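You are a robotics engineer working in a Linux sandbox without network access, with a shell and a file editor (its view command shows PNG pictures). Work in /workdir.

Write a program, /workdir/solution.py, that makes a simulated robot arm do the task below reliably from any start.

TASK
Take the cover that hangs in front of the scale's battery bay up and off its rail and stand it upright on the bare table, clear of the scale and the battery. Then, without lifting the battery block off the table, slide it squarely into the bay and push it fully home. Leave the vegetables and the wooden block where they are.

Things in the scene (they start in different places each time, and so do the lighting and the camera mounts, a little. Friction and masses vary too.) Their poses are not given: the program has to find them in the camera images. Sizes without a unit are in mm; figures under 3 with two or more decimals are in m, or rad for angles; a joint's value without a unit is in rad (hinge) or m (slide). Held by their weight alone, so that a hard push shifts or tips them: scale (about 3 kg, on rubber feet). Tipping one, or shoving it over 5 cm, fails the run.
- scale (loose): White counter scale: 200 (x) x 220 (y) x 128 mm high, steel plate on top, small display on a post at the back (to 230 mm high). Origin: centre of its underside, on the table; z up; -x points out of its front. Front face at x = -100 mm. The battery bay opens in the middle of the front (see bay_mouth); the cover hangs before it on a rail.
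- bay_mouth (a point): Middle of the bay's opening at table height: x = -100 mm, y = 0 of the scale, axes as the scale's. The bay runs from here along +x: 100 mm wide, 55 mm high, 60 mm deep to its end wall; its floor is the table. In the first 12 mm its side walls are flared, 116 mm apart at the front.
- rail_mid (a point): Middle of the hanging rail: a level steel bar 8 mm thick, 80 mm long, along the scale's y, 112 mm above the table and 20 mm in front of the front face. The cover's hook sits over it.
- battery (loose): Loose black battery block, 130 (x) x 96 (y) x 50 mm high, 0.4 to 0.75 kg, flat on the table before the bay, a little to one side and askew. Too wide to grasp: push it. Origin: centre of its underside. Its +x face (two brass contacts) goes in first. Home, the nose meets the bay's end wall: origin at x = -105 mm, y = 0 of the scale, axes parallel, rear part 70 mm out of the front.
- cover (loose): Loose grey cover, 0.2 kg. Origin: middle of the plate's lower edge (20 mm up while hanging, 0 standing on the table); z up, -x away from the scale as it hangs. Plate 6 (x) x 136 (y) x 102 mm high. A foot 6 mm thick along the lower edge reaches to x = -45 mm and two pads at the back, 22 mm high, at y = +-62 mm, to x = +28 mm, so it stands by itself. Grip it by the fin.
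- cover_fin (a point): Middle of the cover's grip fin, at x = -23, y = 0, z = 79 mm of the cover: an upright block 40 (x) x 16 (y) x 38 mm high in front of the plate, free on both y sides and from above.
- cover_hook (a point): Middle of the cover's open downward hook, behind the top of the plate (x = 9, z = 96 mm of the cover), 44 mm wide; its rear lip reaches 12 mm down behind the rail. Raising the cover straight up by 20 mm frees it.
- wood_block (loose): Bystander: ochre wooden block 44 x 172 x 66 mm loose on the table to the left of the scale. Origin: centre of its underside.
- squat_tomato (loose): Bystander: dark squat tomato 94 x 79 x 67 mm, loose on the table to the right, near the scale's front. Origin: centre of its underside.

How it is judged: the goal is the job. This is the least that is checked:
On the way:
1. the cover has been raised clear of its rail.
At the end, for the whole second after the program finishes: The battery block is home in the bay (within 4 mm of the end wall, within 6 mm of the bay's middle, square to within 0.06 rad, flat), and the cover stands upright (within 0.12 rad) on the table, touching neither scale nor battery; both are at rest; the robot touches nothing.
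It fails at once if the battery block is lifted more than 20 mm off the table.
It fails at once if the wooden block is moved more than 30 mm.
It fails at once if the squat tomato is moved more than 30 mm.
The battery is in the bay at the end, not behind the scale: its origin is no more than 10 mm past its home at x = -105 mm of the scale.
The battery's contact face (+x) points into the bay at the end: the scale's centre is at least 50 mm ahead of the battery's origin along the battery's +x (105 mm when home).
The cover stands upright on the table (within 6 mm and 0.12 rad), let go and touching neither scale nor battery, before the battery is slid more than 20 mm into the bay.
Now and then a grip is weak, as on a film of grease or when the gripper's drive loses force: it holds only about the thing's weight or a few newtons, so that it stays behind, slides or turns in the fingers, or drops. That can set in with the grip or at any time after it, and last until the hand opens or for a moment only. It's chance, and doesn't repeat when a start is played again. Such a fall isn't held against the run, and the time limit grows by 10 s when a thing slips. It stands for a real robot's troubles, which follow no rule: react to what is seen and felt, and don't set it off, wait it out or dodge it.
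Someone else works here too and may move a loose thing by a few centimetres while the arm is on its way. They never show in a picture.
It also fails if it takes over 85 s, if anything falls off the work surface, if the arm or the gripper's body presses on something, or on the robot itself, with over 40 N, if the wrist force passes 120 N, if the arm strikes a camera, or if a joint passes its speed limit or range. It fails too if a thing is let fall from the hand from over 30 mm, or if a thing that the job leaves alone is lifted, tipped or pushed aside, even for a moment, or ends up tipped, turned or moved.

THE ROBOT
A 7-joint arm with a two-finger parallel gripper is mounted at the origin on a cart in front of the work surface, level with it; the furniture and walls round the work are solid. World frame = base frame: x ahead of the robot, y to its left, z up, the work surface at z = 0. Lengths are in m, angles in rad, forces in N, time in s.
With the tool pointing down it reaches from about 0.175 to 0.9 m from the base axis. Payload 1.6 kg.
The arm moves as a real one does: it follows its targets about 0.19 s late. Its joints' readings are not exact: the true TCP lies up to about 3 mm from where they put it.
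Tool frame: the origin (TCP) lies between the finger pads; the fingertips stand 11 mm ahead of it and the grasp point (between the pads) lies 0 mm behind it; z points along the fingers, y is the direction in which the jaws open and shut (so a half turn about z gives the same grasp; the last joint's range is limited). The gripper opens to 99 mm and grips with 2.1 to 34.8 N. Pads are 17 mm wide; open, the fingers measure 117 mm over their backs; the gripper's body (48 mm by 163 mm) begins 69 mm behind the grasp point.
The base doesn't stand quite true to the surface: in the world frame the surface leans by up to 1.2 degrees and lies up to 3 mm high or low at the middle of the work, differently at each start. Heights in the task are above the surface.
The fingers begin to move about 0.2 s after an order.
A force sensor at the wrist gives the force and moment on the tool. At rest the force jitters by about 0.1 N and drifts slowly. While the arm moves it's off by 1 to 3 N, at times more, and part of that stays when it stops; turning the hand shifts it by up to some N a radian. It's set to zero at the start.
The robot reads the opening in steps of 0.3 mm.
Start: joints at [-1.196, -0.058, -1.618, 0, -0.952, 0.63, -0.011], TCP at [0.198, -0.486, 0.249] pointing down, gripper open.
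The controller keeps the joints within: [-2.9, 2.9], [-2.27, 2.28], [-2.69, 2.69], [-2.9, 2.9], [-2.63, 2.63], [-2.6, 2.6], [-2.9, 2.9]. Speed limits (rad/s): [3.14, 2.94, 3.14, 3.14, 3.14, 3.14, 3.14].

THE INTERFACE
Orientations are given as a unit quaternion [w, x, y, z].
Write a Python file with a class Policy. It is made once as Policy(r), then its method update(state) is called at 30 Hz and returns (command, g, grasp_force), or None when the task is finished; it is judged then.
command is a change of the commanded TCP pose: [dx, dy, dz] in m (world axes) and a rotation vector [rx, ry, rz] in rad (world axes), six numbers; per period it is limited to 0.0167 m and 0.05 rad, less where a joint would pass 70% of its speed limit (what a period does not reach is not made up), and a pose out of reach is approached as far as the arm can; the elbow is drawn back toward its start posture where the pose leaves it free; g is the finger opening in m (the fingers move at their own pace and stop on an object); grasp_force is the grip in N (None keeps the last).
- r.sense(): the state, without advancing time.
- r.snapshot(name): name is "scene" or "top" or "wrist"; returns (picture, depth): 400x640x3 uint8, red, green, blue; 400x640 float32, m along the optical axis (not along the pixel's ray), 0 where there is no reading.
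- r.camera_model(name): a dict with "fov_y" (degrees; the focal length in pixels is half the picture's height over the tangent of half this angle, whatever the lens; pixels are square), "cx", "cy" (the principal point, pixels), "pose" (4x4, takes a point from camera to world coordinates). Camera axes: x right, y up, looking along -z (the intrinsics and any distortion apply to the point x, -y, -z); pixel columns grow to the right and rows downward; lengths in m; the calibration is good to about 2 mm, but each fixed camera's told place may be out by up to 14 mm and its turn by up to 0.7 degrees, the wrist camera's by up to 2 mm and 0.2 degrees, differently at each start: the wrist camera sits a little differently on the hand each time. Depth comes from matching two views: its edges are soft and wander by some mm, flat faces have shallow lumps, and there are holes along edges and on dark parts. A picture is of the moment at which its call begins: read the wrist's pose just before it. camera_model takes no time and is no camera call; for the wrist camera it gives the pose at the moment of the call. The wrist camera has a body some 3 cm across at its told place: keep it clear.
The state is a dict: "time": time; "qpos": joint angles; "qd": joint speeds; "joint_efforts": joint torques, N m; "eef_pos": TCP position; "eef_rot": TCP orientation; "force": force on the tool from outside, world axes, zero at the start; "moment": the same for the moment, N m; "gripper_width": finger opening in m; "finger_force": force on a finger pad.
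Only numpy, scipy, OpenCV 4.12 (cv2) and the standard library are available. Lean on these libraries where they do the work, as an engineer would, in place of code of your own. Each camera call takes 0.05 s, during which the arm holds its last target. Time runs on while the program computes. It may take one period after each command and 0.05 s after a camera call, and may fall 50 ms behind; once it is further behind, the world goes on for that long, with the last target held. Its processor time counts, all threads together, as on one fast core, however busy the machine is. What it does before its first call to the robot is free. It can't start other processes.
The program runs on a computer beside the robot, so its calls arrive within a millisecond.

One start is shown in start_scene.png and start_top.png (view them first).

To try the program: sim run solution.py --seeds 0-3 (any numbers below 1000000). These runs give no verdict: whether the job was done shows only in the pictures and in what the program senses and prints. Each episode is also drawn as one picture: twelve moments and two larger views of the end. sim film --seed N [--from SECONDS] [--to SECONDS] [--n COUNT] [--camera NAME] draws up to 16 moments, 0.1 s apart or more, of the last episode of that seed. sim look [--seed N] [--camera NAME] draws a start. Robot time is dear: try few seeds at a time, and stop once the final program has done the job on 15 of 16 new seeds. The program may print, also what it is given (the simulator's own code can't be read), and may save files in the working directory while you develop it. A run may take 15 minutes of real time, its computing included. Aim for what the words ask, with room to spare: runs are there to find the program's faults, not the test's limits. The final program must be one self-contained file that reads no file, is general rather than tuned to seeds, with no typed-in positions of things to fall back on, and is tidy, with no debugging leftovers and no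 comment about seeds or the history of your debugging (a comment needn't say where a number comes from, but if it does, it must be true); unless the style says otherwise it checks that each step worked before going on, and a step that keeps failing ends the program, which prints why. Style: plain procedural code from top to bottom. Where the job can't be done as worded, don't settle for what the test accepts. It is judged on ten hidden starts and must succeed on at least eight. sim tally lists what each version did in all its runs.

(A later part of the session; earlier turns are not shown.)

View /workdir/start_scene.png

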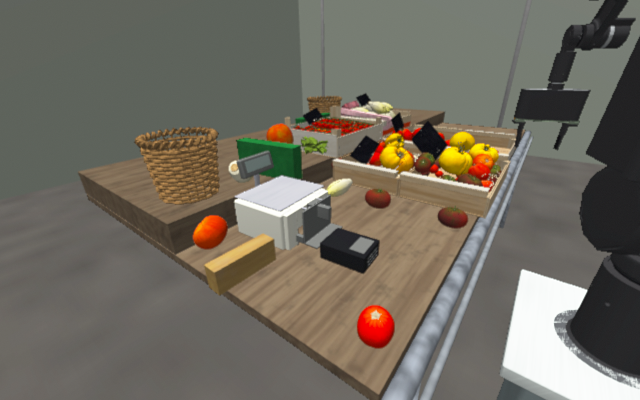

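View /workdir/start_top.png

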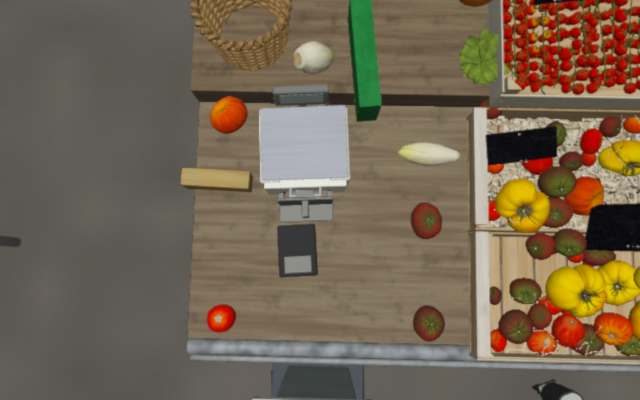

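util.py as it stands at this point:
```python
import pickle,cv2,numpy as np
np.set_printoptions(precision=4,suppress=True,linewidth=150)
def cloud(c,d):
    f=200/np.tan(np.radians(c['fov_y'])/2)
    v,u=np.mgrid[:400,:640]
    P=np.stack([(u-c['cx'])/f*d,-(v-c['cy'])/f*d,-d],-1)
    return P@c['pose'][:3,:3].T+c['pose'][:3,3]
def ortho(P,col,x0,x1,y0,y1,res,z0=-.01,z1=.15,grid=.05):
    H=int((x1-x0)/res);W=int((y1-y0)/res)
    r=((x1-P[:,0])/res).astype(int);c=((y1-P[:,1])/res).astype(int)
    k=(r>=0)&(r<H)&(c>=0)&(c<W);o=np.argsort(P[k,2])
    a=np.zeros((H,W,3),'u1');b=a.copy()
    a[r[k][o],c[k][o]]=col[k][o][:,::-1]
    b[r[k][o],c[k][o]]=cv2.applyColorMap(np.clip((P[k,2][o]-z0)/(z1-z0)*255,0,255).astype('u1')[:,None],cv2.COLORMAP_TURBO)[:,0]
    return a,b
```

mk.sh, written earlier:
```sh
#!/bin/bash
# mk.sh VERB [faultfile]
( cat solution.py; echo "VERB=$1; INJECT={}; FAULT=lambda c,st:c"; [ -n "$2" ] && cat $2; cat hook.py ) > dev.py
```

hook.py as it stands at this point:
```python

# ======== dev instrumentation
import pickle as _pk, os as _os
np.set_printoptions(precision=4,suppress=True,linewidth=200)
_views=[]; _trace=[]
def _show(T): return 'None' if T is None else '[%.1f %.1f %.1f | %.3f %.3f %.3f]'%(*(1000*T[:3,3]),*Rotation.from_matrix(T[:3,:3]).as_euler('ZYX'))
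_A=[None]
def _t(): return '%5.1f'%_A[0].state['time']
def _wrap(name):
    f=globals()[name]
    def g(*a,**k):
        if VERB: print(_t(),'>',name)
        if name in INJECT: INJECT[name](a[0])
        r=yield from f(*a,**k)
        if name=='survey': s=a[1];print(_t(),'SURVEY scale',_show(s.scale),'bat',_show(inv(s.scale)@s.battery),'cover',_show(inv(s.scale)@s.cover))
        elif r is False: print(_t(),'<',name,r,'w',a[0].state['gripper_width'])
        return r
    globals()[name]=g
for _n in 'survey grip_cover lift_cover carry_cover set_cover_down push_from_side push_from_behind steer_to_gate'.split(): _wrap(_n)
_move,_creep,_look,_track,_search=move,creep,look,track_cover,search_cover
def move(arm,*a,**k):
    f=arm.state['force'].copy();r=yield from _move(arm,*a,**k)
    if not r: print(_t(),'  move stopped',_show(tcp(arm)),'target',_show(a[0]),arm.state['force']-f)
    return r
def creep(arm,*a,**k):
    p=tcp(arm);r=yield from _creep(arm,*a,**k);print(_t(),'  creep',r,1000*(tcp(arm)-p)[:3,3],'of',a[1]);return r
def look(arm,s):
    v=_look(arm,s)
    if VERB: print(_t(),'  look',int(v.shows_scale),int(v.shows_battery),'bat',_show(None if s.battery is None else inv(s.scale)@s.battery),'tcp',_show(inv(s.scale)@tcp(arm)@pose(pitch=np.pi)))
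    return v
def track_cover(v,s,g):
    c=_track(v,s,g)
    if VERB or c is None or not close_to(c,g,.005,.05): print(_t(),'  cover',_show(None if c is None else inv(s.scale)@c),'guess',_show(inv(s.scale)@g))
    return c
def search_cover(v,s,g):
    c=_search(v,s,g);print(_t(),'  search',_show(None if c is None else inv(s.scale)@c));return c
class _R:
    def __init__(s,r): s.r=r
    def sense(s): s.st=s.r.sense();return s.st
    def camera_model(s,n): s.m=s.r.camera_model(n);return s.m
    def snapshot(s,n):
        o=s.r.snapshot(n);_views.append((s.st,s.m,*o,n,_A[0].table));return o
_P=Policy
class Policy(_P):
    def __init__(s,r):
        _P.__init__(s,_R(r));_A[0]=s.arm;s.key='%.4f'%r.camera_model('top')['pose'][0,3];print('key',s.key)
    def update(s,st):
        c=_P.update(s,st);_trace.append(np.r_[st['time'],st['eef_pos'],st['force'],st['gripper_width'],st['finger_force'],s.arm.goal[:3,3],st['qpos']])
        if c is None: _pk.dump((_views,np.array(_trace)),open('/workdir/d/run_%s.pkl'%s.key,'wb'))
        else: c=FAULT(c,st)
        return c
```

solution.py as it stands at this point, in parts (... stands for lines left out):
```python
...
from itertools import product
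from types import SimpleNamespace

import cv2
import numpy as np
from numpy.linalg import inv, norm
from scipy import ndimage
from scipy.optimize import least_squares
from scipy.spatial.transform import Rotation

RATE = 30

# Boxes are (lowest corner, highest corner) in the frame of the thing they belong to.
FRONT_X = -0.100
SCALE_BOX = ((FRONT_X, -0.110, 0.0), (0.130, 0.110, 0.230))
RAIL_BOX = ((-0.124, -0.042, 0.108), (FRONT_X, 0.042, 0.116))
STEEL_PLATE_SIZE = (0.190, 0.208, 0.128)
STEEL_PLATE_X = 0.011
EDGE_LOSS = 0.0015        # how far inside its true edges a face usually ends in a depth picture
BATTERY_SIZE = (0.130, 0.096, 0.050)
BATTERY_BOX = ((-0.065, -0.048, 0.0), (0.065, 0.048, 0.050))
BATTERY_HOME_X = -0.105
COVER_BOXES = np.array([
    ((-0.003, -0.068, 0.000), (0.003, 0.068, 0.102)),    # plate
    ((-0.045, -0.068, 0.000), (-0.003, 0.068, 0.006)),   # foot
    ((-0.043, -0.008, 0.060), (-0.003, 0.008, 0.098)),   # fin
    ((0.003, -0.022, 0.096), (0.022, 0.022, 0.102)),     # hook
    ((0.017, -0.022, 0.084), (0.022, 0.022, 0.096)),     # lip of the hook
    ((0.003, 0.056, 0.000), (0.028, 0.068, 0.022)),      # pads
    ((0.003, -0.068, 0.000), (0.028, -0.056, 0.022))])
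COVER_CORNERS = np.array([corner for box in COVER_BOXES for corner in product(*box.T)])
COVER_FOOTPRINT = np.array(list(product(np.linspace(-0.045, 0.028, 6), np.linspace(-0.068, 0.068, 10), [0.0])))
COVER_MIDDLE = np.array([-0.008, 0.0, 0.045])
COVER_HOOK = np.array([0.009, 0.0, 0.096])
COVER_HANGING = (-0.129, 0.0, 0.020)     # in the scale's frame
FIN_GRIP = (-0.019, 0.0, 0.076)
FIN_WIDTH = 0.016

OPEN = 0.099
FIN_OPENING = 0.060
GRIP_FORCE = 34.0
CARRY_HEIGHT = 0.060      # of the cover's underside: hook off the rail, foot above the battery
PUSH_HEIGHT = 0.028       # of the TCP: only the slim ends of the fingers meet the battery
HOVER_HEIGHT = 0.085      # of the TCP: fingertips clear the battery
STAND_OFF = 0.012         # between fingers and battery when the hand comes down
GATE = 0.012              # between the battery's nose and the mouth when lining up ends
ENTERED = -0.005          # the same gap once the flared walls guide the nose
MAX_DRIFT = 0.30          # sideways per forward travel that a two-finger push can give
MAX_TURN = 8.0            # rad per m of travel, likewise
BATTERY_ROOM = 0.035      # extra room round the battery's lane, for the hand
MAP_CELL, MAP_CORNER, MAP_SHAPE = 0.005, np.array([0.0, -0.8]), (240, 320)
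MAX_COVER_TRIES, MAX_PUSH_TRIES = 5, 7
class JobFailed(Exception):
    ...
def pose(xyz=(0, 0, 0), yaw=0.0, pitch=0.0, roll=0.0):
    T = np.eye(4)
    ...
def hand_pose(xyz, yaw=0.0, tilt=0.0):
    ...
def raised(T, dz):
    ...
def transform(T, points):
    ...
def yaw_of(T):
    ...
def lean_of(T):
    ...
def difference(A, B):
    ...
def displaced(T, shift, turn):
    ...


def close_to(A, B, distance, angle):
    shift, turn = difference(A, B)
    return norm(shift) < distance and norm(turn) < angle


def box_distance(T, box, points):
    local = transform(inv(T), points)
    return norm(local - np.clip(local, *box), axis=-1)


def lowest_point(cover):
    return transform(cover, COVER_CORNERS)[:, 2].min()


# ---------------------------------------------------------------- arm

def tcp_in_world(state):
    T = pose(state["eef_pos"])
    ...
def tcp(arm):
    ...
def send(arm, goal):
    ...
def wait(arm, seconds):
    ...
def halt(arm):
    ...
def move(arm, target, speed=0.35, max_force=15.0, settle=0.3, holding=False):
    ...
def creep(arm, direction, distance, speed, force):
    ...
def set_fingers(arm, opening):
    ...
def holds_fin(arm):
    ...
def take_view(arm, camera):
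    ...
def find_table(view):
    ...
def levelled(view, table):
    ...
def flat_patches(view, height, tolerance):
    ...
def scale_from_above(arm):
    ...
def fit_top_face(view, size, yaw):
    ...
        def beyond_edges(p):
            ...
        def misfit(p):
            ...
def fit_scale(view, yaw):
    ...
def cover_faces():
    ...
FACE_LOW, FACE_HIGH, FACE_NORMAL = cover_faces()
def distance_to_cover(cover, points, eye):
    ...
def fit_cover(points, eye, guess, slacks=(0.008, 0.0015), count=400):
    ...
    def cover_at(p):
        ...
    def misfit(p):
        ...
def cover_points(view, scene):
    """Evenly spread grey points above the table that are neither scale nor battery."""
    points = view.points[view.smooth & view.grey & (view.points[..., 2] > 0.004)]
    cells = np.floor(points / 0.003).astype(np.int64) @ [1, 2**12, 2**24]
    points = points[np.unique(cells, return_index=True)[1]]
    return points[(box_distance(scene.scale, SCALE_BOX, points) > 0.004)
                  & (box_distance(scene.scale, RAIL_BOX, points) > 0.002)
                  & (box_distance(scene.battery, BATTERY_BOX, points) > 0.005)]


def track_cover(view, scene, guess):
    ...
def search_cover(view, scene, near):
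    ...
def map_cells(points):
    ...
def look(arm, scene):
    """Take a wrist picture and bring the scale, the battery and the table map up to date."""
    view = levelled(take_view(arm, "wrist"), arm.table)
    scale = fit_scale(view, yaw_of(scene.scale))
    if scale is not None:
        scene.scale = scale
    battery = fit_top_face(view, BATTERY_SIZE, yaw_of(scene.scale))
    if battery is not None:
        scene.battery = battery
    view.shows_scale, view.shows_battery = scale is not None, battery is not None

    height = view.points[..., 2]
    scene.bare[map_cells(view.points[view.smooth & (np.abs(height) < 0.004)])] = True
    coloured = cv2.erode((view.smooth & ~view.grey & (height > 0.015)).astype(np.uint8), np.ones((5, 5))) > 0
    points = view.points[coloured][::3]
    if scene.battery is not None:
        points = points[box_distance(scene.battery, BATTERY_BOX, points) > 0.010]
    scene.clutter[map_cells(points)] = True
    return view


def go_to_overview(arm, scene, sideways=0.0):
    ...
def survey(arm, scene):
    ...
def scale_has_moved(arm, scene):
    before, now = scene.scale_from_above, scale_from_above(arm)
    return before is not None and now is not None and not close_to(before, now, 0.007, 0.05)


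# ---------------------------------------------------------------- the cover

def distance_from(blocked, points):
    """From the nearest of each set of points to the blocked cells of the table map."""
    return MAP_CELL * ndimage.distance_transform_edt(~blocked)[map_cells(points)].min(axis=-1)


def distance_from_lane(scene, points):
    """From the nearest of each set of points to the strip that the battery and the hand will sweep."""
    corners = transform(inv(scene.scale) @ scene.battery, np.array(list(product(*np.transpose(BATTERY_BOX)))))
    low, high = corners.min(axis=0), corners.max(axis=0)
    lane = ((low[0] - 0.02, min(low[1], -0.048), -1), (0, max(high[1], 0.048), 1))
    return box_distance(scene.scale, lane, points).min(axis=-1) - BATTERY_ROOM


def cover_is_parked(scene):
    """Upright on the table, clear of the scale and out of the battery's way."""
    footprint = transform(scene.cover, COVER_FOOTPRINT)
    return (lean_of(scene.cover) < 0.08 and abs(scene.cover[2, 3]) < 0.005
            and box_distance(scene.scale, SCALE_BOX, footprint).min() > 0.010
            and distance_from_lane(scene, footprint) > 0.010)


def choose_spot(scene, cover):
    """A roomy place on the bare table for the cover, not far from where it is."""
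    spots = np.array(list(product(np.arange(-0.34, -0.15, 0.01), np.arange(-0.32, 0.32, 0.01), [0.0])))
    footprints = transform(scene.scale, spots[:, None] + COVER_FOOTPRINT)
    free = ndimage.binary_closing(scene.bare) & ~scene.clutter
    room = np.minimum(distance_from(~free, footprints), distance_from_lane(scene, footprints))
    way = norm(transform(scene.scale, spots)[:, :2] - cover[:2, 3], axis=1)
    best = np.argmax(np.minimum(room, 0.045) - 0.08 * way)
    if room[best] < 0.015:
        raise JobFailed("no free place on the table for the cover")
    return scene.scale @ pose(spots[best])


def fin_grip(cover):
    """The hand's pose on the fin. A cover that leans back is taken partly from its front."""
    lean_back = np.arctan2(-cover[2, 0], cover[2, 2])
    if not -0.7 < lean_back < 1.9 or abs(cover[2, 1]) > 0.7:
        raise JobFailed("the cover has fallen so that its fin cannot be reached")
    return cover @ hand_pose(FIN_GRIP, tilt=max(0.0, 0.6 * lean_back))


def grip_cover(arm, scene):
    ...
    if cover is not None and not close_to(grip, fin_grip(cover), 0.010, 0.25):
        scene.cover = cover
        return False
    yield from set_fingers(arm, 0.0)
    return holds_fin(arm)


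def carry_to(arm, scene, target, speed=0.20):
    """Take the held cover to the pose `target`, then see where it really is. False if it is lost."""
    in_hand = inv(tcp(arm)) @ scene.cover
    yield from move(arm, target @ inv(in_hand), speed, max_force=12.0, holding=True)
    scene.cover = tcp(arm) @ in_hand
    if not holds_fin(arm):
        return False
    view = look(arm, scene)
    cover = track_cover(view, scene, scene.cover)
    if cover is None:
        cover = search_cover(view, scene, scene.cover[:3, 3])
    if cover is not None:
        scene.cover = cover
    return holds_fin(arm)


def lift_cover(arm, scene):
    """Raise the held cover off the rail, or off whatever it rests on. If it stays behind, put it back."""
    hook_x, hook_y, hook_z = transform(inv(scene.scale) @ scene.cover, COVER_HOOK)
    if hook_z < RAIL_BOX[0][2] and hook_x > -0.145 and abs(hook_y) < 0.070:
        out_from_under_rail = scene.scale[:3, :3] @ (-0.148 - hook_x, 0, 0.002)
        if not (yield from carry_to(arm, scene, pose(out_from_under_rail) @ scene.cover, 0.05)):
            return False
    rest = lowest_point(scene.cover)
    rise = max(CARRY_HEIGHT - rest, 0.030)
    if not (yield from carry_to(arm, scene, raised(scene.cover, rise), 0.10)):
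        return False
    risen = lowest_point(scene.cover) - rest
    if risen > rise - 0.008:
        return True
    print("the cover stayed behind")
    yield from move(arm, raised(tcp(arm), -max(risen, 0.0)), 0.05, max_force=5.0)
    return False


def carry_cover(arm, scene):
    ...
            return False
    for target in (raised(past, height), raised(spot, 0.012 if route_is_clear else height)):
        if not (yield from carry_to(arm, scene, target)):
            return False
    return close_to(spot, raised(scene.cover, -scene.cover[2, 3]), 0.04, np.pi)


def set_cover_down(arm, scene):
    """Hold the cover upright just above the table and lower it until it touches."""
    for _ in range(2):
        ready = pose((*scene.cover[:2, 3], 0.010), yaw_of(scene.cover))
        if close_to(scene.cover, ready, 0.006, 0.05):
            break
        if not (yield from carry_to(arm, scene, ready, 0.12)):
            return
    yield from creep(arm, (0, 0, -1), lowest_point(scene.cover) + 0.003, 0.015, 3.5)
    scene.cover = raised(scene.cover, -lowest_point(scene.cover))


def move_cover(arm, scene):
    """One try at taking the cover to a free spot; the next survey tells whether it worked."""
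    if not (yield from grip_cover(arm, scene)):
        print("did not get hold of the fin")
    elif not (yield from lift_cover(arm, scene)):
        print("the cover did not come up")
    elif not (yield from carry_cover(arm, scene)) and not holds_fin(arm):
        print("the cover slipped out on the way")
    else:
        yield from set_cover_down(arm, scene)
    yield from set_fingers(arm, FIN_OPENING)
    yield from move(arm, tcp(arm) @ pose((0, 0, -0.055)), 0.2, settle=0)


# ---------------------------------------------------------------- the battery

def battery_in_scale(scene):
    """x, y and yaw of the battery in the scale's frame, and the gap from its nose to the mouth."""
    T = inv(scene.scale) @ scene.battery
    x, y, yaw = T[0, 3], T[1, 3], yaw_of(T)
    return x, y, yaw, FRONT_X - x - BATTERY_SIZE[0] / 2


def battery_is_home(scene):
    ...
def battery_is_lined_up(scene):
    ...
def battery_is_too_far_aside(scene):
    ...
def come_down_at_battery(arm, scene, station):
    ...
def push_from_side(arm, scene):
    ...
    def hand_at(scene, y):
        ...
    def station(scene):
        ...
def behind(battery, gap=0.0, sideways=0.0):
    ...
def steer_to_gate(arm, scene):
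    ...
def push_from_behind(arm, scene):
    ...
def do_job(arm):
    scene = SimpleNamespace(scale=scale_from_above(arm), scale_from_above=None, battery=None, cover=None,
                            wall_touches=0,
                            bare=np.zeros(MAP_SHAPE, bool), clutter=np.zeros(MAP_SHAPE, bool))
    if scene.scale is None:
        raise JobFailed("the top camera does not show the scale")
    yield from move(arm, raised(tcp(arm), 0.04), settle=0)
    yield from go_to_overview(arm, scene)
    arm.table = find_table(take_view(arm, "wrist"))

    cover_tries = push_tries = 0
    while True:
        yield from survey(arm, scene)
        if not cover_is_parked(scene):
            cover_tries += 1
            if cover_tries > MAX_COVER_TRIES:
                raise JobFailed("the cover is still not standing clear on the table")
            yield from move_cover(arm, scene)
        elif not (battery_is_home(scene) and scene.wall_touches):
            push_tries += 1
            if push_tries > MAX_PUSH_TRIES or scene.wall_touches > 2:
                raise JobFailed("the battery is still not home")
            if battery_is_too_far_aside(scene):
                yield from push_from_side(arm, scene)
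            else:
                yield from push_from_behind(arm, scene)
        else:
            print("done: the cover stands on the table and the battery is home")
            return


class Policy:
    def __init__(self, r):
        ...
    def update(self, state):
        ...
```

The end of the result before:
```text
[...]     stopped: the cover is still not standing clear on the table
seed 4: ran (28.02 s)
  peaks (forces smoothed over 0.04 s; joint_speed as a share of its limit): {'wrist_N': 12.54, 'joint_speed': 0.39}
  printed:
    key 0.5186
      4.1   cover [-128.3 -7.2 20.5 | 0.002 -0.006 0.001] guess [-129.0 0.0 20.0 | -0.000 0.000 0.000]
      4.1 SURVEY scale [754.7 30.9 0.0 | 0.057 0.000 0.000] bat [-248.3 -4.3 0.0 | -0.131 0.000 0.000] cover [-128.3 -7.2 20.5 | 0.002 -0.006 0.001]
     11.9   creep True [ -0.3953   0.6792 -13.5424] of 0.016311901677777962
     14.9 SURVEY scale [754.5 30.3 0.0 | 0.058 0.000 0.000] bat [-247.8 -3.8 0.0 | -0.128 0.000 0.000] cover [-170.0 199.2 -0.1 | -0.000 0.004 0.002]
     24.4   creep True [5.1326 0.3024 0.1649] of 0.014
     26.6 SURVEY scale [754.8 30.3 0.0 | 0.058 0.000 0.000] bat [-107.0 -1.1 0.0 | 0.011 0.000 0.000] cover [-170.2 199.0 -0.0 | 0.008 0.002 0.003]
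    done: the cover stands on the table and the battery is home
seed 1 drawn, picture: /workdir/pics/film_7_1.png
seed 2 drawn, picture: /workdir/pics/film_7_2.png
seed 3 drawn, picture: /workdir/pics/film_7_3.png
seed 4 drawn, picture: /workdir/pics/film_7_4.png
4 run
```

```bash
cd /workdir; cat > sheet.py <<'E'
import sys
from util import *
V,T=pickle.load(open('d/run_%s.pkl'%sys.argv[1],'rb'));a,b=float(sys.argv[2]),float(sys.argv[3])
W=[v for v in V if v[4]=='wrist' and a<v[0]['time']<b][:12]
im=[cv2.putText(cv2.resize(v[2][...,::-1],None,fx=.8,fy=.8),'%.1f'%v[0]['time'],(5,20),0,.7,(0,255,255),2) for v in W];im+=[im[0]*0]*(-len(im)%3)
cv2.imwrite('d/v.png',np.vstack([np.hstack(im[i:i+3]) for i in range(0,len(im),3)]))
if len(sys.argv)>4: print(T[(T[:,0]>float(sys.argv[4]))&(T[:,0]<float(sys.argv[5]))][::2,:12])
E
python3 sheet.py 0.4782 3.8 20 7 10
```

View /workdir/d/v.png

```text
[[ 7.0333  0.6013  0.0129  0.0943 -2.3768  0.4264  1.3353  0.0159 34.002   0.6011  0.013   0.094 ]
 [ 7.1     0.6013  0.0129  0.0943 -2.3514  0.5317  1.8951  0.0159 34.0023  0.6011  0.013   0.0954]
 [ 7.1667  0.6013  0.0129  0.0943 -1.9882  0.394   1.9887  0.0159 34.0022  0.6011  0.013   0.0991]
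 [ 7.2333  0.6013  0.0129  0.0943 -0.7943  0.4155  0.6048  0.0159 34.0004  0.601   0.013   0.1044]
 [ 7.3     0.6005  0.0129  0.0949 -1.3418  0.1597 -2.7313  0.0159 33.9995  0.6009  0.0129  0.1107]
 [ 7.3667  0.5994  0.0128  0.0973 -1.5176  0.1652 -2.9007  0.0159 33.9995  0.6008  0.0129  0.1174]
 [ 7.4333  0.5996  0.0128  0.1023 -1.2534  0.2973 -3.1546  0.0159 33.9997  0.6007  0.0129  0.1237]
 [ 7.5     0.6003  0.0128  0.109  -0.6115  0.13   -2.3785  0.0159 33.9993  0.6006  0.0128  0.129 ]
 [ 7.5667  0.6009  0.0128  0.1161 -1.0533  0.0222 -2.5163  0.0159 33.9995  0.6005  0.0128  0.1327]
 [ 7.6333  0.6009  0.0128  0.1226 -1.6784  0.6254 -2.3027  0.0159 34.0004  0.6005  0.0128  0.1341]
 [ 7.7     0.6008  0.0128  0.1279 -2.1957 -0.0423 -2.245   0.0159 34.0016  0.6005  0.0128  0.1341]
 [ 7.7667  0.6008  0.0128  0.1314 -2.3671  0.0933 -2.1329  0.0159 34.0022  0.6005  0.0128  0.1341]
 [ 7.8333  0.6007  0.0127  0.1331 -2.0555  0.0153 -2.3249  0.0159 34.0014  0.6005  0.0128  0.1341]
 [ 7.9     0.6007  0.0127  0.1335 -1.9345  0.2644 -2.3741  0.0159 34.0006  0.6005  0.0128  0.1341]
 [ 7.9667  0.6006  0.0127  0.1336 -1.4825  0.2653 -2.4263  0.0159 33.9997  0.6004  0.0128  0.1347]
 [ 8.0833  0.6006  0.0127  0.1338 -1.3591  0.0935 -2.477   0.0159 33.9996  0.6     0.0128  0.1394]
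 [ 8.15    0.6005  0.0127  0.134  -1.2425  0.1193 -2.5869  0.0159 33.9994  0.5993  0.0128  0.1472]
 [ 8.2167  0.5998  0.0127  0.1352 -1.7664  0.1112 -3.2146  0.0159 33.9995  0.5985  0.0129  0.1566]
 [ 8.2833  0.5989  0.0127  0.1391 -1.6705  0.4827 -2.6593  0.0159 33.9993  0.5977  0.0129  0.1659]
 [ 8.35    0.5985  0.0127  0.1461 -1.0396  0.1109 -2.4649  0.0159 33.9994  0.597   0.0129  0.1737]
 [ 8.4167  0.5985  0.0127  0.1551 -1.5804 -0.3948 -2.5908  0.0159 33.9997  0.5966  0.0129  0.1784]
 [ 8.4833  0.5985  0.0127  0.1646 -1.1247  0.0765 -1.7311  0.0159 33.9997  0.5965  0.0129  0.179 ]
 [ 8.55    0.5985  0.0127  0.1724 -0.9481  0.0858 -1.7728  0.0159 33.9996  0.5965  0.0129  0.179 ]
 [ 8.6167  0.5984  0.0127  0.1773 -1.415   0.3166 -1.6101  0.0159 33.9997  0.5965  0.0129  0.179 ]
 [ 8.6833  0.5977  0.0127  0.1789 -1.2781  0.3487 -1.7441  0.0159 33.9999  0.5965  0.0129  0.179 ]
 [ 8.75    0.5969  0.0126  0.1789 -1.5287  0.4097 -2.3874  0.0159 33.9994  0.5965  0.0129  0.179 ]
 [ 8.8667  0.5963  0.0126  0.1785 -1.5591  0.2641 -2.5425  0.0159 33.9994  0.5964  0.011   0.1789]
 [ 8.9333  0.5962  0.0126  0.1785 -1.4029  0.3768 -2.3232  0.0159 33.9995  0.5959  0.0056  0.1784]
 [ 9.      0.5962  0.0121  0.1785 -1.0339  0.5506 -2.4468  0.0159 33.9993  0.5952 -0.0027  0.1777]
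 [ 9.0667  0.5962  0.0097  0.1785 -0.9948  1.4459 -2.2231  0.0159 33.9999  0.5943 -0.0132  0.1768]
 [ 9.1333  0.5961  0.0046  0.1783 -1.1677  0.8993 -2.781   0.0159 33.9997  0.5933 -0.0253  0.1758]
 [ 9.2     0.5955 -0.0032  0.1776 -1.2794  0.802  -2.0178  0.0159 33.9997  0.5922 -0.0385  0.1746]
 [ 9.2667  0.5947 -0.0111  0.1768 -2.1589 10.5333 -0.3198  0.0159 34.591   0.5911 -0.0522  0.1735]
 [ 9.3333  0.5933 -0.0195  0.1759 -2.9669 12.4442 -1.4501  0.0162 35.0462  0.5912 -0.0491  0.1736]
 [ 9.4     0.5907 -0.0309  0.1746 -5.9508 13.3855  1.3577  0.0165 35.76    0.5926 -0.0294  0.1752]
 [ 9.4667  0.5891 -0.0393  0.1736 -4.7721  7.9522  0.7222  0.0165 35.2939  0.5933 -0.0195  0.1759]
 [ 9.5333  0.5886 -0.0386  0.1736 -7.1295  1.6478  1.4509  0.0162 34.2146  0.5933 -0.0195  0.1759]
 [ 9.6     0.5884 -0.0333  0.1737 -6.6307 -1.8943 -1.6724  0.0159 33.4618  0.5933 -0.0195  0.1759]
 [ 9.6667  0.5885 -0.028   0.1739 -6.2684 -1.1668 -1.9687  0.0159 33.4652  0.5933 -0.0195  0.1759]
 [ 9.7333  0.5886 -0.0247  0.1741 -6.5656 -1.4753 -2.0774  0.0159 33.4687  0.5933 -0.0195  0.1759]
 [ 9.85    0.5887 -0.0229  0.1743 -6.6739 -1.5585 -2.1621  0.0159 33.4721  0.5927 -0.0204  0.1759]
 [ 9.9167  0.5886 -0.0227  0.1743 -6.7297 -1.5083 -2.1956  0.0159 33.4721  0.5909 -0.023   0.1757]
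 [ 9.9833  0.5886 -0.0226  0.1743 -6.2766 -1.3448 -2.746   0.0159 33.458   0.588  -0.0272  0.1755]]
```

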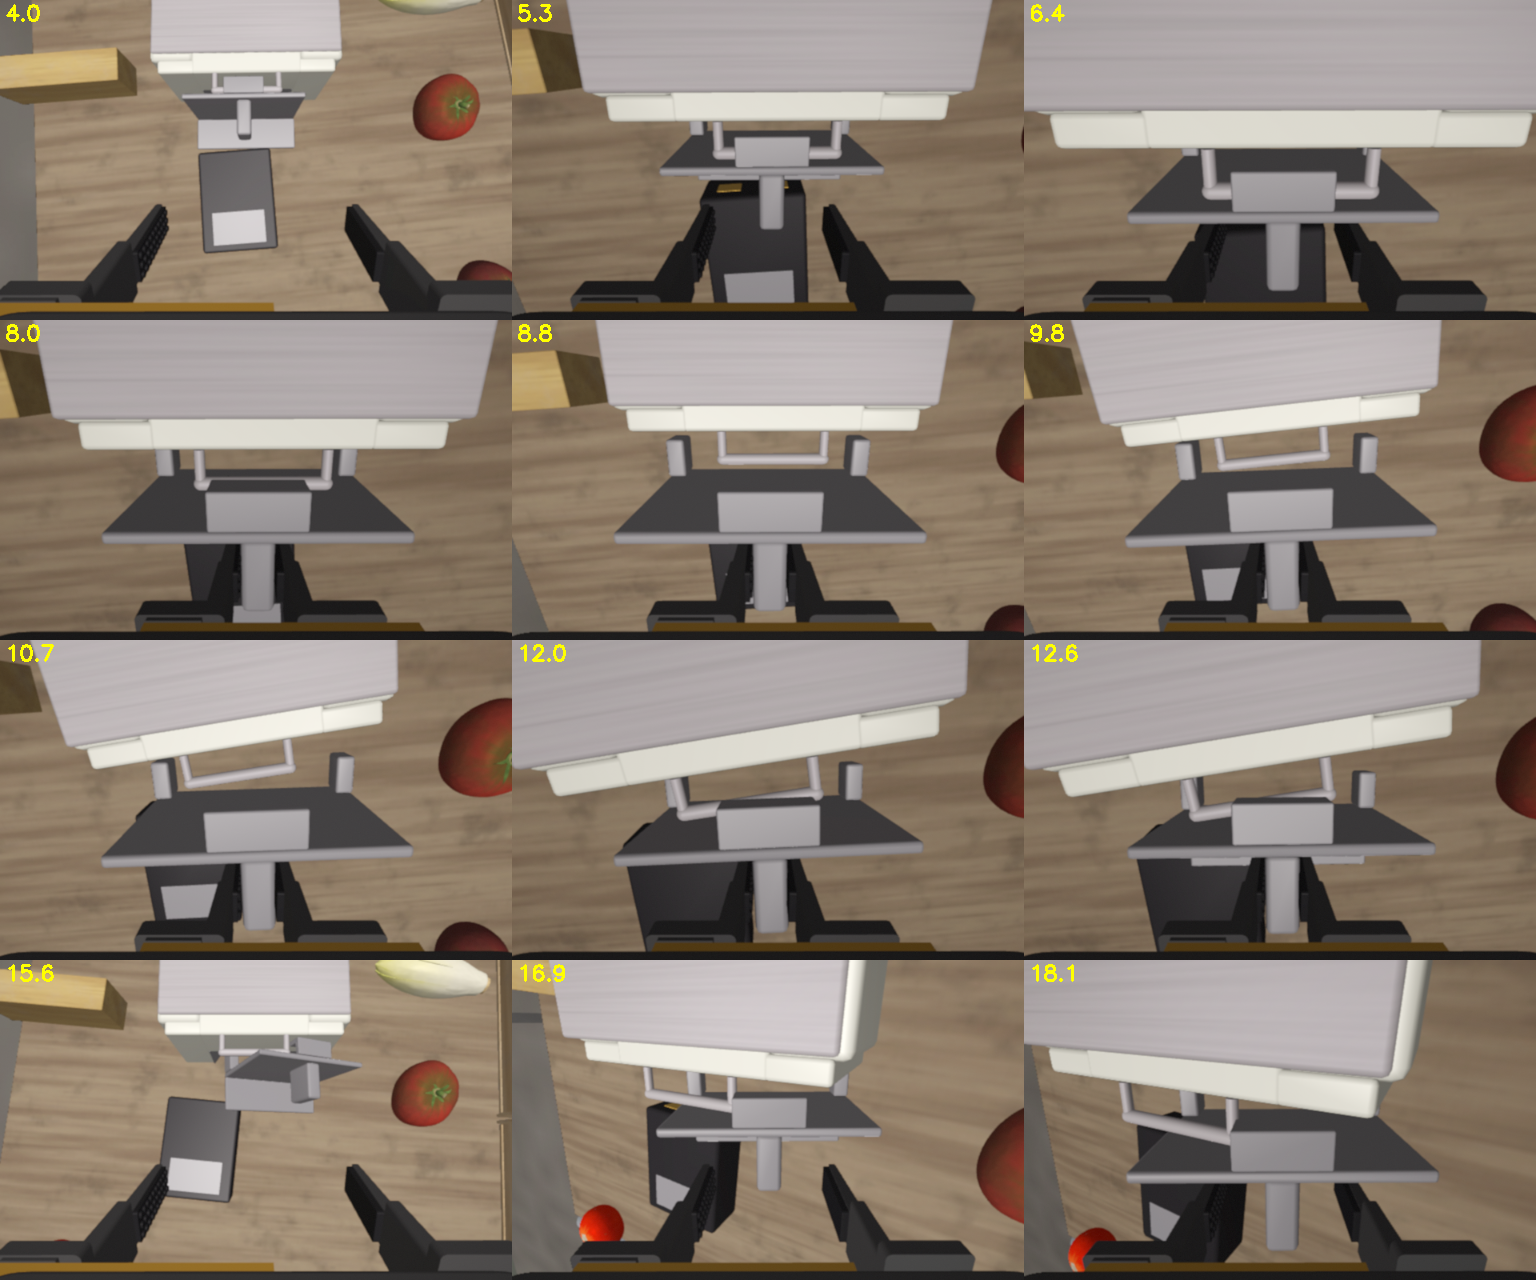

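```bash
cd /workdir; python3 - <<'E'
s=open('solution.py').read()
def rep(a,b):
    global s
    assert s.count(a)==1,(s.count(a),a)
    s=s.replace(a,b)
def between(a,b,new):
    global s
    i=s.index(a);j=s.index(b,i);s=s[:i]+new+s[j:]
rep("STEEL_PLATE_X = 0.011","STEEL_PLATE_X = 0.013")
rep("RAIL_BOX = ((-0.124, -0.042, 0.108), (FRONT_X, 0.042, 0.116))","""RAIL_RADIUS = 0.004
RAIL_POINTS = np.vstack([np.linspace((-0.120, -0.038, 0.112), (-0.120, 0.038, 0.112), 20),      # bar
                         np.linspace((-0.120, -0.038, 0.112), (FRONT_X, -0.038, 0.112), 6),     # brackets
                         np.linspace((-0.120, 0.038, 0.112), (FRONT_X, 0.038, 0.112), 6)])""")
rep("SCALE_BOX = ((FRONT_X, -0.110, 0.0), (0.130, 0.110, 0.230))","SCALE_BOX = ((FRONT_X, -0.110, -0.050), (0.130, 0.110, 0.130))")
rep("BATTERY_BOX = ((-0.065, -0.048, 0.0),","BATTERY_BOX = ((-0.065, -0.048, -0.050),")
rep("COVER_CORNERS = np.array([corner for box in COVER_BOXES for corner in product(*box.T)])",
"""COVER_SKIN = np.array([point for low, high in COVER_BOXES for point in product(
    *(np.linspace(a, b, 2 + int((b - a) / 0.015)) for a, b in zip(low, high)))])""")
rep("COVER_HOOK = np.array([0.009, 0.0, 0.096])\n","")
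rep("transform(cover, COVER_CORNERS)","transform(cover, COVER_SKIN)")
between("def box_distance","def lowest_point",'''def box_distance(T, box, points):
    """From each point to a box at pose T; negative inside it."""
    local = transform(inv(T), points)
    beyond = np.maximum(box[0] - local, local - box[1])
    return norm(np.maximum(beyond, 0), axis=-1) + np.minimum(beyond.max(axis=-1), 0)


''')
rep("""    return points[(box_distance(scene.scale, SCALE_BOX, points) > 0.004)
                  & (box_distance(scene.scale, RAIL_BOX, points) > 0.002)
""","""    return points[(box_distance(scene.scale, SCALE_BOX, points) > 0.004)
                  & (cdist(points, transform(scene.scale, RAIL_POINTS)).min(axis=1) > RAIL_RADIUS + 0.003)
""")
rep("from scipy.spatial.transform","from scipy.spatial.distance import cdist\nfrom scipy.spatial.transform")
rep("    scene.clutter[map_cells(points)] = True","    np.maximum.at(scene.clutter, map_cells(points), points[:, 2])")
rep("clutter=np.zeros(MAP_SHAPE, bool)","clutter=np.zeros(MAP_SHAPE)")
between("def distance_from(blocked","def distance_from_lane","")
between("def choose_spot","def fin_grip",'''def free_spots(scene):
    """On either side of the battery, the best place on the bare table for the cover, with its merit."""
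    spots = np.array(list(product(np.arange(-0.34, -0.15, 0.01), np.arange(-0.32, 0.32, 0.01), [0.0])))
    footprints = transform(scene.scale, spots[:, None] + COVER_FOOTPRINT)
    free = ndimage.binary_closing(scene.bare) & (scene.clutter == 0)
    room = np.minimum(MAP_CELL * ndimage.distance_transform_edt(free)[map_cells(footprints)].min(axis=1),
                      distance_from_lane(scene, footprints))
    way = norm(transform(scene.scale, spots)[:, :2] - scene.cover[:2, 3], axis=1)
    merit = np.minimum(room, 0.045) - 0.08 * way
    for side in (1, -1):
        usable = np.flatnonzero((room > 0.015) & (side * spots[:, 1] > 0))
        if len(usable):
            best = usable[merit[usable].argmax()]
            yield spots[best], merit[best]


def clearance(scene, route):
    """The least gap between the cover and other things as it follows `route`, a list of its poses.
    Grazing the battery, which just gives way, counts for less."""
    covers = []
    for start, end in zip([scene.cover] + route, route):
        shift, turn = difference(start, end)
        steps = 2 + int(norm(shift) / 0.005 + norm(turn) / 0.05)
        covers += [displaced(start, share * shift, share * turn) for share in np.linspace(0, 1, steps)]
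    skin = np.vstack([transform(cover, COVER_SKIN) for cover in covers])
    rail = np.vstack([transform(inv(cover) @ scene.scale, RAIL_POINTS) for cover in covers])
    clutter = ndimage.maximum_filter(scene.clutter, 7)[map_cells(skin)]
    to_battery = box_distance(scene.battery, BATTERY_BOX, skin).min()
    return min(box_distance(scene.scale, SCALE_BOX, skin).min(),
               min(box_distance(np.eye(4), box, rail).min() for box in COVER_BOXES) - RAIL_RADIUS,
               max(to_battery, 0.15 * to_battery),
               (skin[:, 2] - clutter - 0.008)[clutter > 0].min(initial=1.0))


def route_up(scene):
    """Straight up to carrying height, or by way of a side step if the rail is in the way."""
    def shifted(x, y, z):
        return pose(scene.scale[:3, :3] @ (x, y, z)) @ scene.cover

    rise = max(CARRY_HEIGHT - lowest_point(scene.cover), 0.030)
    straight = [shifted(-0.003, 0, rise)]
    side_steps = [[shifted(0, 0, z), shifted(x, y, z), shifted(x, y, rise)]
                  for (x, y), z in product(((-0.030, 0), (0, 0.04), (0, -0.04), (0, 0.08), (0, -0.08)), (0.004, 0.02))]
    bar = clearance(scene, [scene.cover]) - 0.002
    for route in [straight] + side_steps:
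        if clearance(scene, route) > min(bar, 0):
            return route
    return max([straight] + side_steps, key=lambda route: clearance(scene, route))


def route_to_spot(scene):
    """A clear way for the lifted cover to just above a free spot: sideways between scale and
    battery if possible, else back over the battery and at greater height."""
    def upright(x, y, z):
        return scene.scale @ pose((x, y, z))

    x, y, z = (inv(scene.scale) @ scene.cover)[:3, 3]
    battery_y = (inv(scene.scale) @ scene.battery)[1, 3]
    options = []
    for (spot_x, spot_y, _), merit in free_spots(scene):
        side = np.sign(spot_y)
        past_battery = side * max(side * battery_y + 0.135, side * y)
        routes = [[upright(min(x, COVER_HANGING[0] - 0.007), past_battery, min(z, CARRY_HEIGHT))]]
        backed_off = pose(scene.scale[:3, 0] * min(-0.19 - x, 0)) @ scene.cover
        for extra in (0.0, 0.035):
            height = CARRY_HEIGHT + extra
            routes.append([backed_off, raised(backed_off, extra), upright(spot_x, spot_y, height)])
        for rank, route in enumerate(routes):
            route.append(upright(spot_x, spot_y, 0.010))
            options.append((20 * min(clearance(scene, route), 0.003) + merit - 0.025 * rank, route))
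    if not options:
        return None
    return max(options, key=lambda option: option[0])[1]


''')
between("def carry_to","def set_cover_down",'''def carry_along(arm, scene, route, speed):
    """Take the held cover through the poses of `route`, seeing at each where it really is.
    False as soon as it is blocked, lost or has slipped in the fingers."""
    for target in route:
        if close_to(scene.cover, target, 0.002, 0.02):
            continue
        in_hand = inv(tcp(arm)) @ scene.cover
        arrived = yield from move(arm, target @ inv(in_hand), speed, max_force=9.0, holding=True)
        scene.cover = tcp(arm) @ in_hand
        if not holds_fin(arm):
            return False
        view = look(arm, scene)
        cover = track_cover(view, scene, scene.cover)
        if cover is None:
            cover = search_cover(view, scene, scene.cover[:3, 3])
        if cover is not None:
            scene.cover = cover
        if not (arrived and close_to(scene.cover, target, 0.008, 0.10)):
            return False
    return True


def carry_cover(arm, scene):
    """Take the lifted cover to just above a free spot, planning anew after any upset."""
    for _ in range(3):
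        route = route_to_spot(scene)
        if route is None or not holds_fin(arm):
            return False
        if (yield from carry_along(arm, scene, route, 0.20)):
            return True
    return False


''')
between("def set_cover_down","# ---------------------------------------------------------------- the battery",'''def move_cover(arm, scene):
    """One try at taking the cover to a free spot; the next survey tells whether it worked."""
    if not any(free_spots(scene)):
        raise JobFailed("no free place on the table for the cover")
    if (yield from grip_cover(arm, scene)):
        if not (yield from carry_along(arm, scene, route_up(scene), 0.10)):
            print("the cover slipped or caught on the way up")
        elif not (yield from carry_cover(arm, scene)):
            print("the cover slipped or caught on the way to its spot")
        if holds_fin(arm) and clearance(scene, [raised(scene.cover, -0.003)]) > -0.002:
            yield from creep(arm, (0, 0, -1), lowest_point(scene.cover) + 0.004, 0.015, 3.5)
    else:
        print("did not get hold of the fin")
    yield from set_fingers(arm, FIN_OPENING)
    yield from move(arm, tcp(arm) @ pose((0, 0, -0.055)), 0.2, settle=0)


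''')
rep("""        if holds_fin(arm) and clearance(scene, [raised(scene.cover, -0.003)]) > -0.002:
            yield from creep(arm, (0, 0, -1), lowest_point(scene.cover) + 0.004, 0.015, 3.5)
""","""        if holds_fin(arm):
            yield from set_cover_down(arm, scene)
""")
rep("def move_cover",'''def set_cover_down(arm, scene):
    """Lower the held cover until it rests on whatever is beneath it."""
    drops = np.arange(0.003, lowest_point(scene.cover), 0.003)
    fall = next((drop for drop in drops if clearance(scene, [raised(scene.cover, -drop)]) < -0.002),
                lowest_point(scene.cover))
    yield from creep(arm, (0, 0, -1), fall + 0.005, 0.015, 3.0)
    scene.cover = raised(scene.cover, -fall)


def move_cover''')
open('solution.py','w').write(s)
h=open('hook.py').read().replace("lift_cover ","carry_along ");open('hook.py','w').write(h)
E
./mk.sh 0; sim run dev.py --seeds 3,5,6,7
```

```text
seed 3: ran (28.6 s, 0.08 s of it while the program computed)
  peaks (forces smoothed over 0.04 s; joint_speed as a share of its limit): {'wrist_N': 13.51, 'joint_speed': 0.41}
  printed:
    key 0.4782
      4.0 SURVEY scale [750.4 -3.6 0.0 | -0.090 0.000 0.000] bat [-244.3 14.6 0.0 | 0.062 0.000 0.000] cover [-129.0 4.7 20.6 | 0.002 -0.001 -0.002]
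     12.9   creep True [  0.4032  -0.3152 -10.6082] of 0.01519485013463721
     15.8 SURVEY scale [750.5 -3.2 0.0 | -0.088 0.000 0.000] bat [-244.7 14.7 0.0 | 0.061 0.000 0.000] cover [-238.8 -201.5 0.1 | 0.005 -0.003 0.001]
     25.0   creep True [ 5.0798 -0.5738  0.1183] of 0.014
     27.2 SURVEY scale [750.4 -3.4 0.0 | -0.089 0.000 0.000] bat [-107.2 -0.5 0.0 | 0.004 0.000 0.000] cover [-236.9 -201.4 0.1 | 0.007 -0.003 0.001]
    done: the cover stands on the table and the battery is home
seed 5: stopped at 49.08 s: the program stopped with an error, or used up its computing time (49.08 s, 0.13 s of it while the program computed)
  peaks (forces smoothed over 0.04 s; joint_speed as a share of its limit): {'wrist_N': 12.49, 'joint_speed': 0.4}
  printed:
    Traceback (most recent call last):
      File "/workdir/dev.py", line 828, in update
        if c is None: _pk.dump((_views,np.array(_trace)),open('/workdir/d/run_%s.pkl'%s.key,'wb'))
                      ~~~~~~~~^^^^^^^^^^^^^^^^^^^^^^^^^^^^^^^^^^^^^^^^^^^^^^^^^^^^^^^^^^^^^^^^^^^^
    OSError: [Errno 27] File too large
    key 0.4787
      4.1 SURVEY scale [765.7 24.4 0.0 | -0.040 0.000 0.000] bat [-246.4 18.1 0.0 | 0.130 0.000 0.000] cover [-128.4 0.1 20.5 | 0.004 -0.005 -0.002]
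     12.2   creep True [ -0.7348  -0.412  -12.8897] of 0.015582982844896752
     15.1 SURVEY scale [765.9 23.9 0.0 | -0.042 0.000 0.000] bat [-246.6 17.9 0.0 | 0.129 0.000 0.000] cover [-228.3 -181.4 -0.2 | -0.000 0.001 -0.001]
     17.6 < steer_to_gate False w 0.065932
     19.9 SURVEY scale [765.8 24.2 0.0 | -0.041 0.000 0.000] bat [-246.4 17.8 0.0 | 0.134 0.000 0.000] cover [-228.7 -182.0 -0.2 | -0.012 0.008 0.000]
     22.5 < steer_to_gate False w 0.065932
     24.8 SURVEY scale [765.9 23.9 0.0 | -0.041 0.000 0.000] bat [-246.5 18.0 0.0 | 0.125 0.000 0.000] cover [-228.1 -181.3 -0.2 | -0.005 0.005 0.002]
     27.3 < steer_to_gate False w 0.065932
     29.6 SURVEY scale [765.8 23.9 0.0 | -0.040 0.000 0.000] bat [-246.5 18.3 0.0 | 0.130 0.000 0.000] cover [-228.0 -181.1 -0.2 | -0.010 0.002 0.000]
     32.1 < steer_to_gate False w 0.065932
     34.4 SURVEY scale [765.9 24.5 0.0 | -0.040 0.000 0.000] bat [-246.6 17.6 0.0 | 0.130 0.000 0.000] cover [-228.0 -181.8 -0.2 | -0.010 0.000 0.002]
     37.0 < steer_to_gate False w 0.065932
     39.2 SURVEY scale [765.8 24.4 0.0 | -0.039 0.000 0.000] bat [-246.6 18.0 0.0 | 0.127 0.000 0.000] cover [-228.2 -181.3 -0.2 | -0.012 0.001 0.002]
     41.8 < steer_to_gate False w 0.065932
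     44.1 SURVEY scale [765.9 24.2 0.0 | -0.042 0.000 0.000] bat [-246.7 17.6 0.0 | 0.128 0.000 0.000] cover [-227.0 -181.9 -0.1 | 0.002 -0.000 0.002]
     46.7 < steer_to_gate False w 0.065932
     49.0 SURVEY scale [765.9 24.6 0.0 | -0.041 0.000 0.000] bat [-246.5 17.4 0.0 | 0.127 0.000 0.000] cover [-228.8 -181.9 -0.2 | 0.004 0.006 0.000]
    stopped: the battery is still not home
seed 6: ran (28.57 s, 0.08 s of it while the program computed)
  peaks (forces smoothed over 0.04 s; joint_speed as a share of its limit): {'wrist_N': 13.9, 'joint_speed': 0.39}
  printed:
    key 0.5029
      4.1 SURVEY scale [774.6 27.3 0.0 | 0.017 0.000 0.000] bat [-247.8 7.2 0.0 | 0.113 0.000 0.000] cover [-128.3 1.0 20.5 | -0.004 -0.004 0.001]
     12.3   creep True [ -0.8897  -0.6694 -12.8615] of 0.016318758408611734
     15.2 SURVEY scale [774.5 27.7 0.0 | 0.017 0.000 0.000] bat [-247.9 6.9 0.0 | 0.108 0.000 0.000] cover [-247.6 -182.2 -0.2 | -0.020 0.004 -0.002]
     24.9   creep True [6.7518 0.1356 0.0764] of 0.014
     27.2 SURVEY scale [774.6 27.1 0.0 | 0.016 0.000 0.000] bat [-106.0 -0.7 0.0 | -0.004 0.000 0.000] cover [-248.2 -181.8 -0.1 | -0.006 -0.002 -0.002]
    done: the cover stands on the table and the battery is home
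seed 7: ran (28.54 s, 0.09 s of it while the program computed)
  peaks (forces smoothed over 0.04 s; joint_speed as a share of its limit): {'wrist_N': 12.76, 'joint_speed': 0.39}
  printed:
    key 0.4845
      4.2 SURVEY scale [762.3 32.2 0.0 | -0.067 0.000 0.000] bat [-248.7 14.9 0.0 | -0.051 0.000 0.000] cover [-128.5 2.3 20.3 | -0.008 -0.009 0.003]
     12.1   creep True [ -0.3792  -0.7459 -13.1274] of 0.016041833361595943
     15.1 SURVEY scale [762.0 31.9 0.0 | -0.070 0.000 0.000] bat [-248.7 14.4 0.0 | -0.053 0.000 0.000] cover [-206.1 -191.0 -0.1 | 0.017 -0.000 0.000]
     24.9   creep True [ 6.38   -0.7289  0.0742] of 0.014
     27.1 SURVEY scale [762.0 32.2 0.0 | -0.067 0.000 0.000] bat [-106.3 -1.0 0.0 | 0.004 0.000 0.000] cover [-208.0 -190.9 -0.2 | 0.000 0.005 -0.000]
    done: the cover stands on the table and the battery is home
seed 3 drawn, picture: /workdir/pics/film_11_3.png
seed 5 drawn, picture: /workdir/pics/film_11_5.png
seed 6 drawn, picture: /workdir/pics/film_11_6.png
seed 7 drawn, picture: /workdir/pics/film_11_7.png
4 run
```

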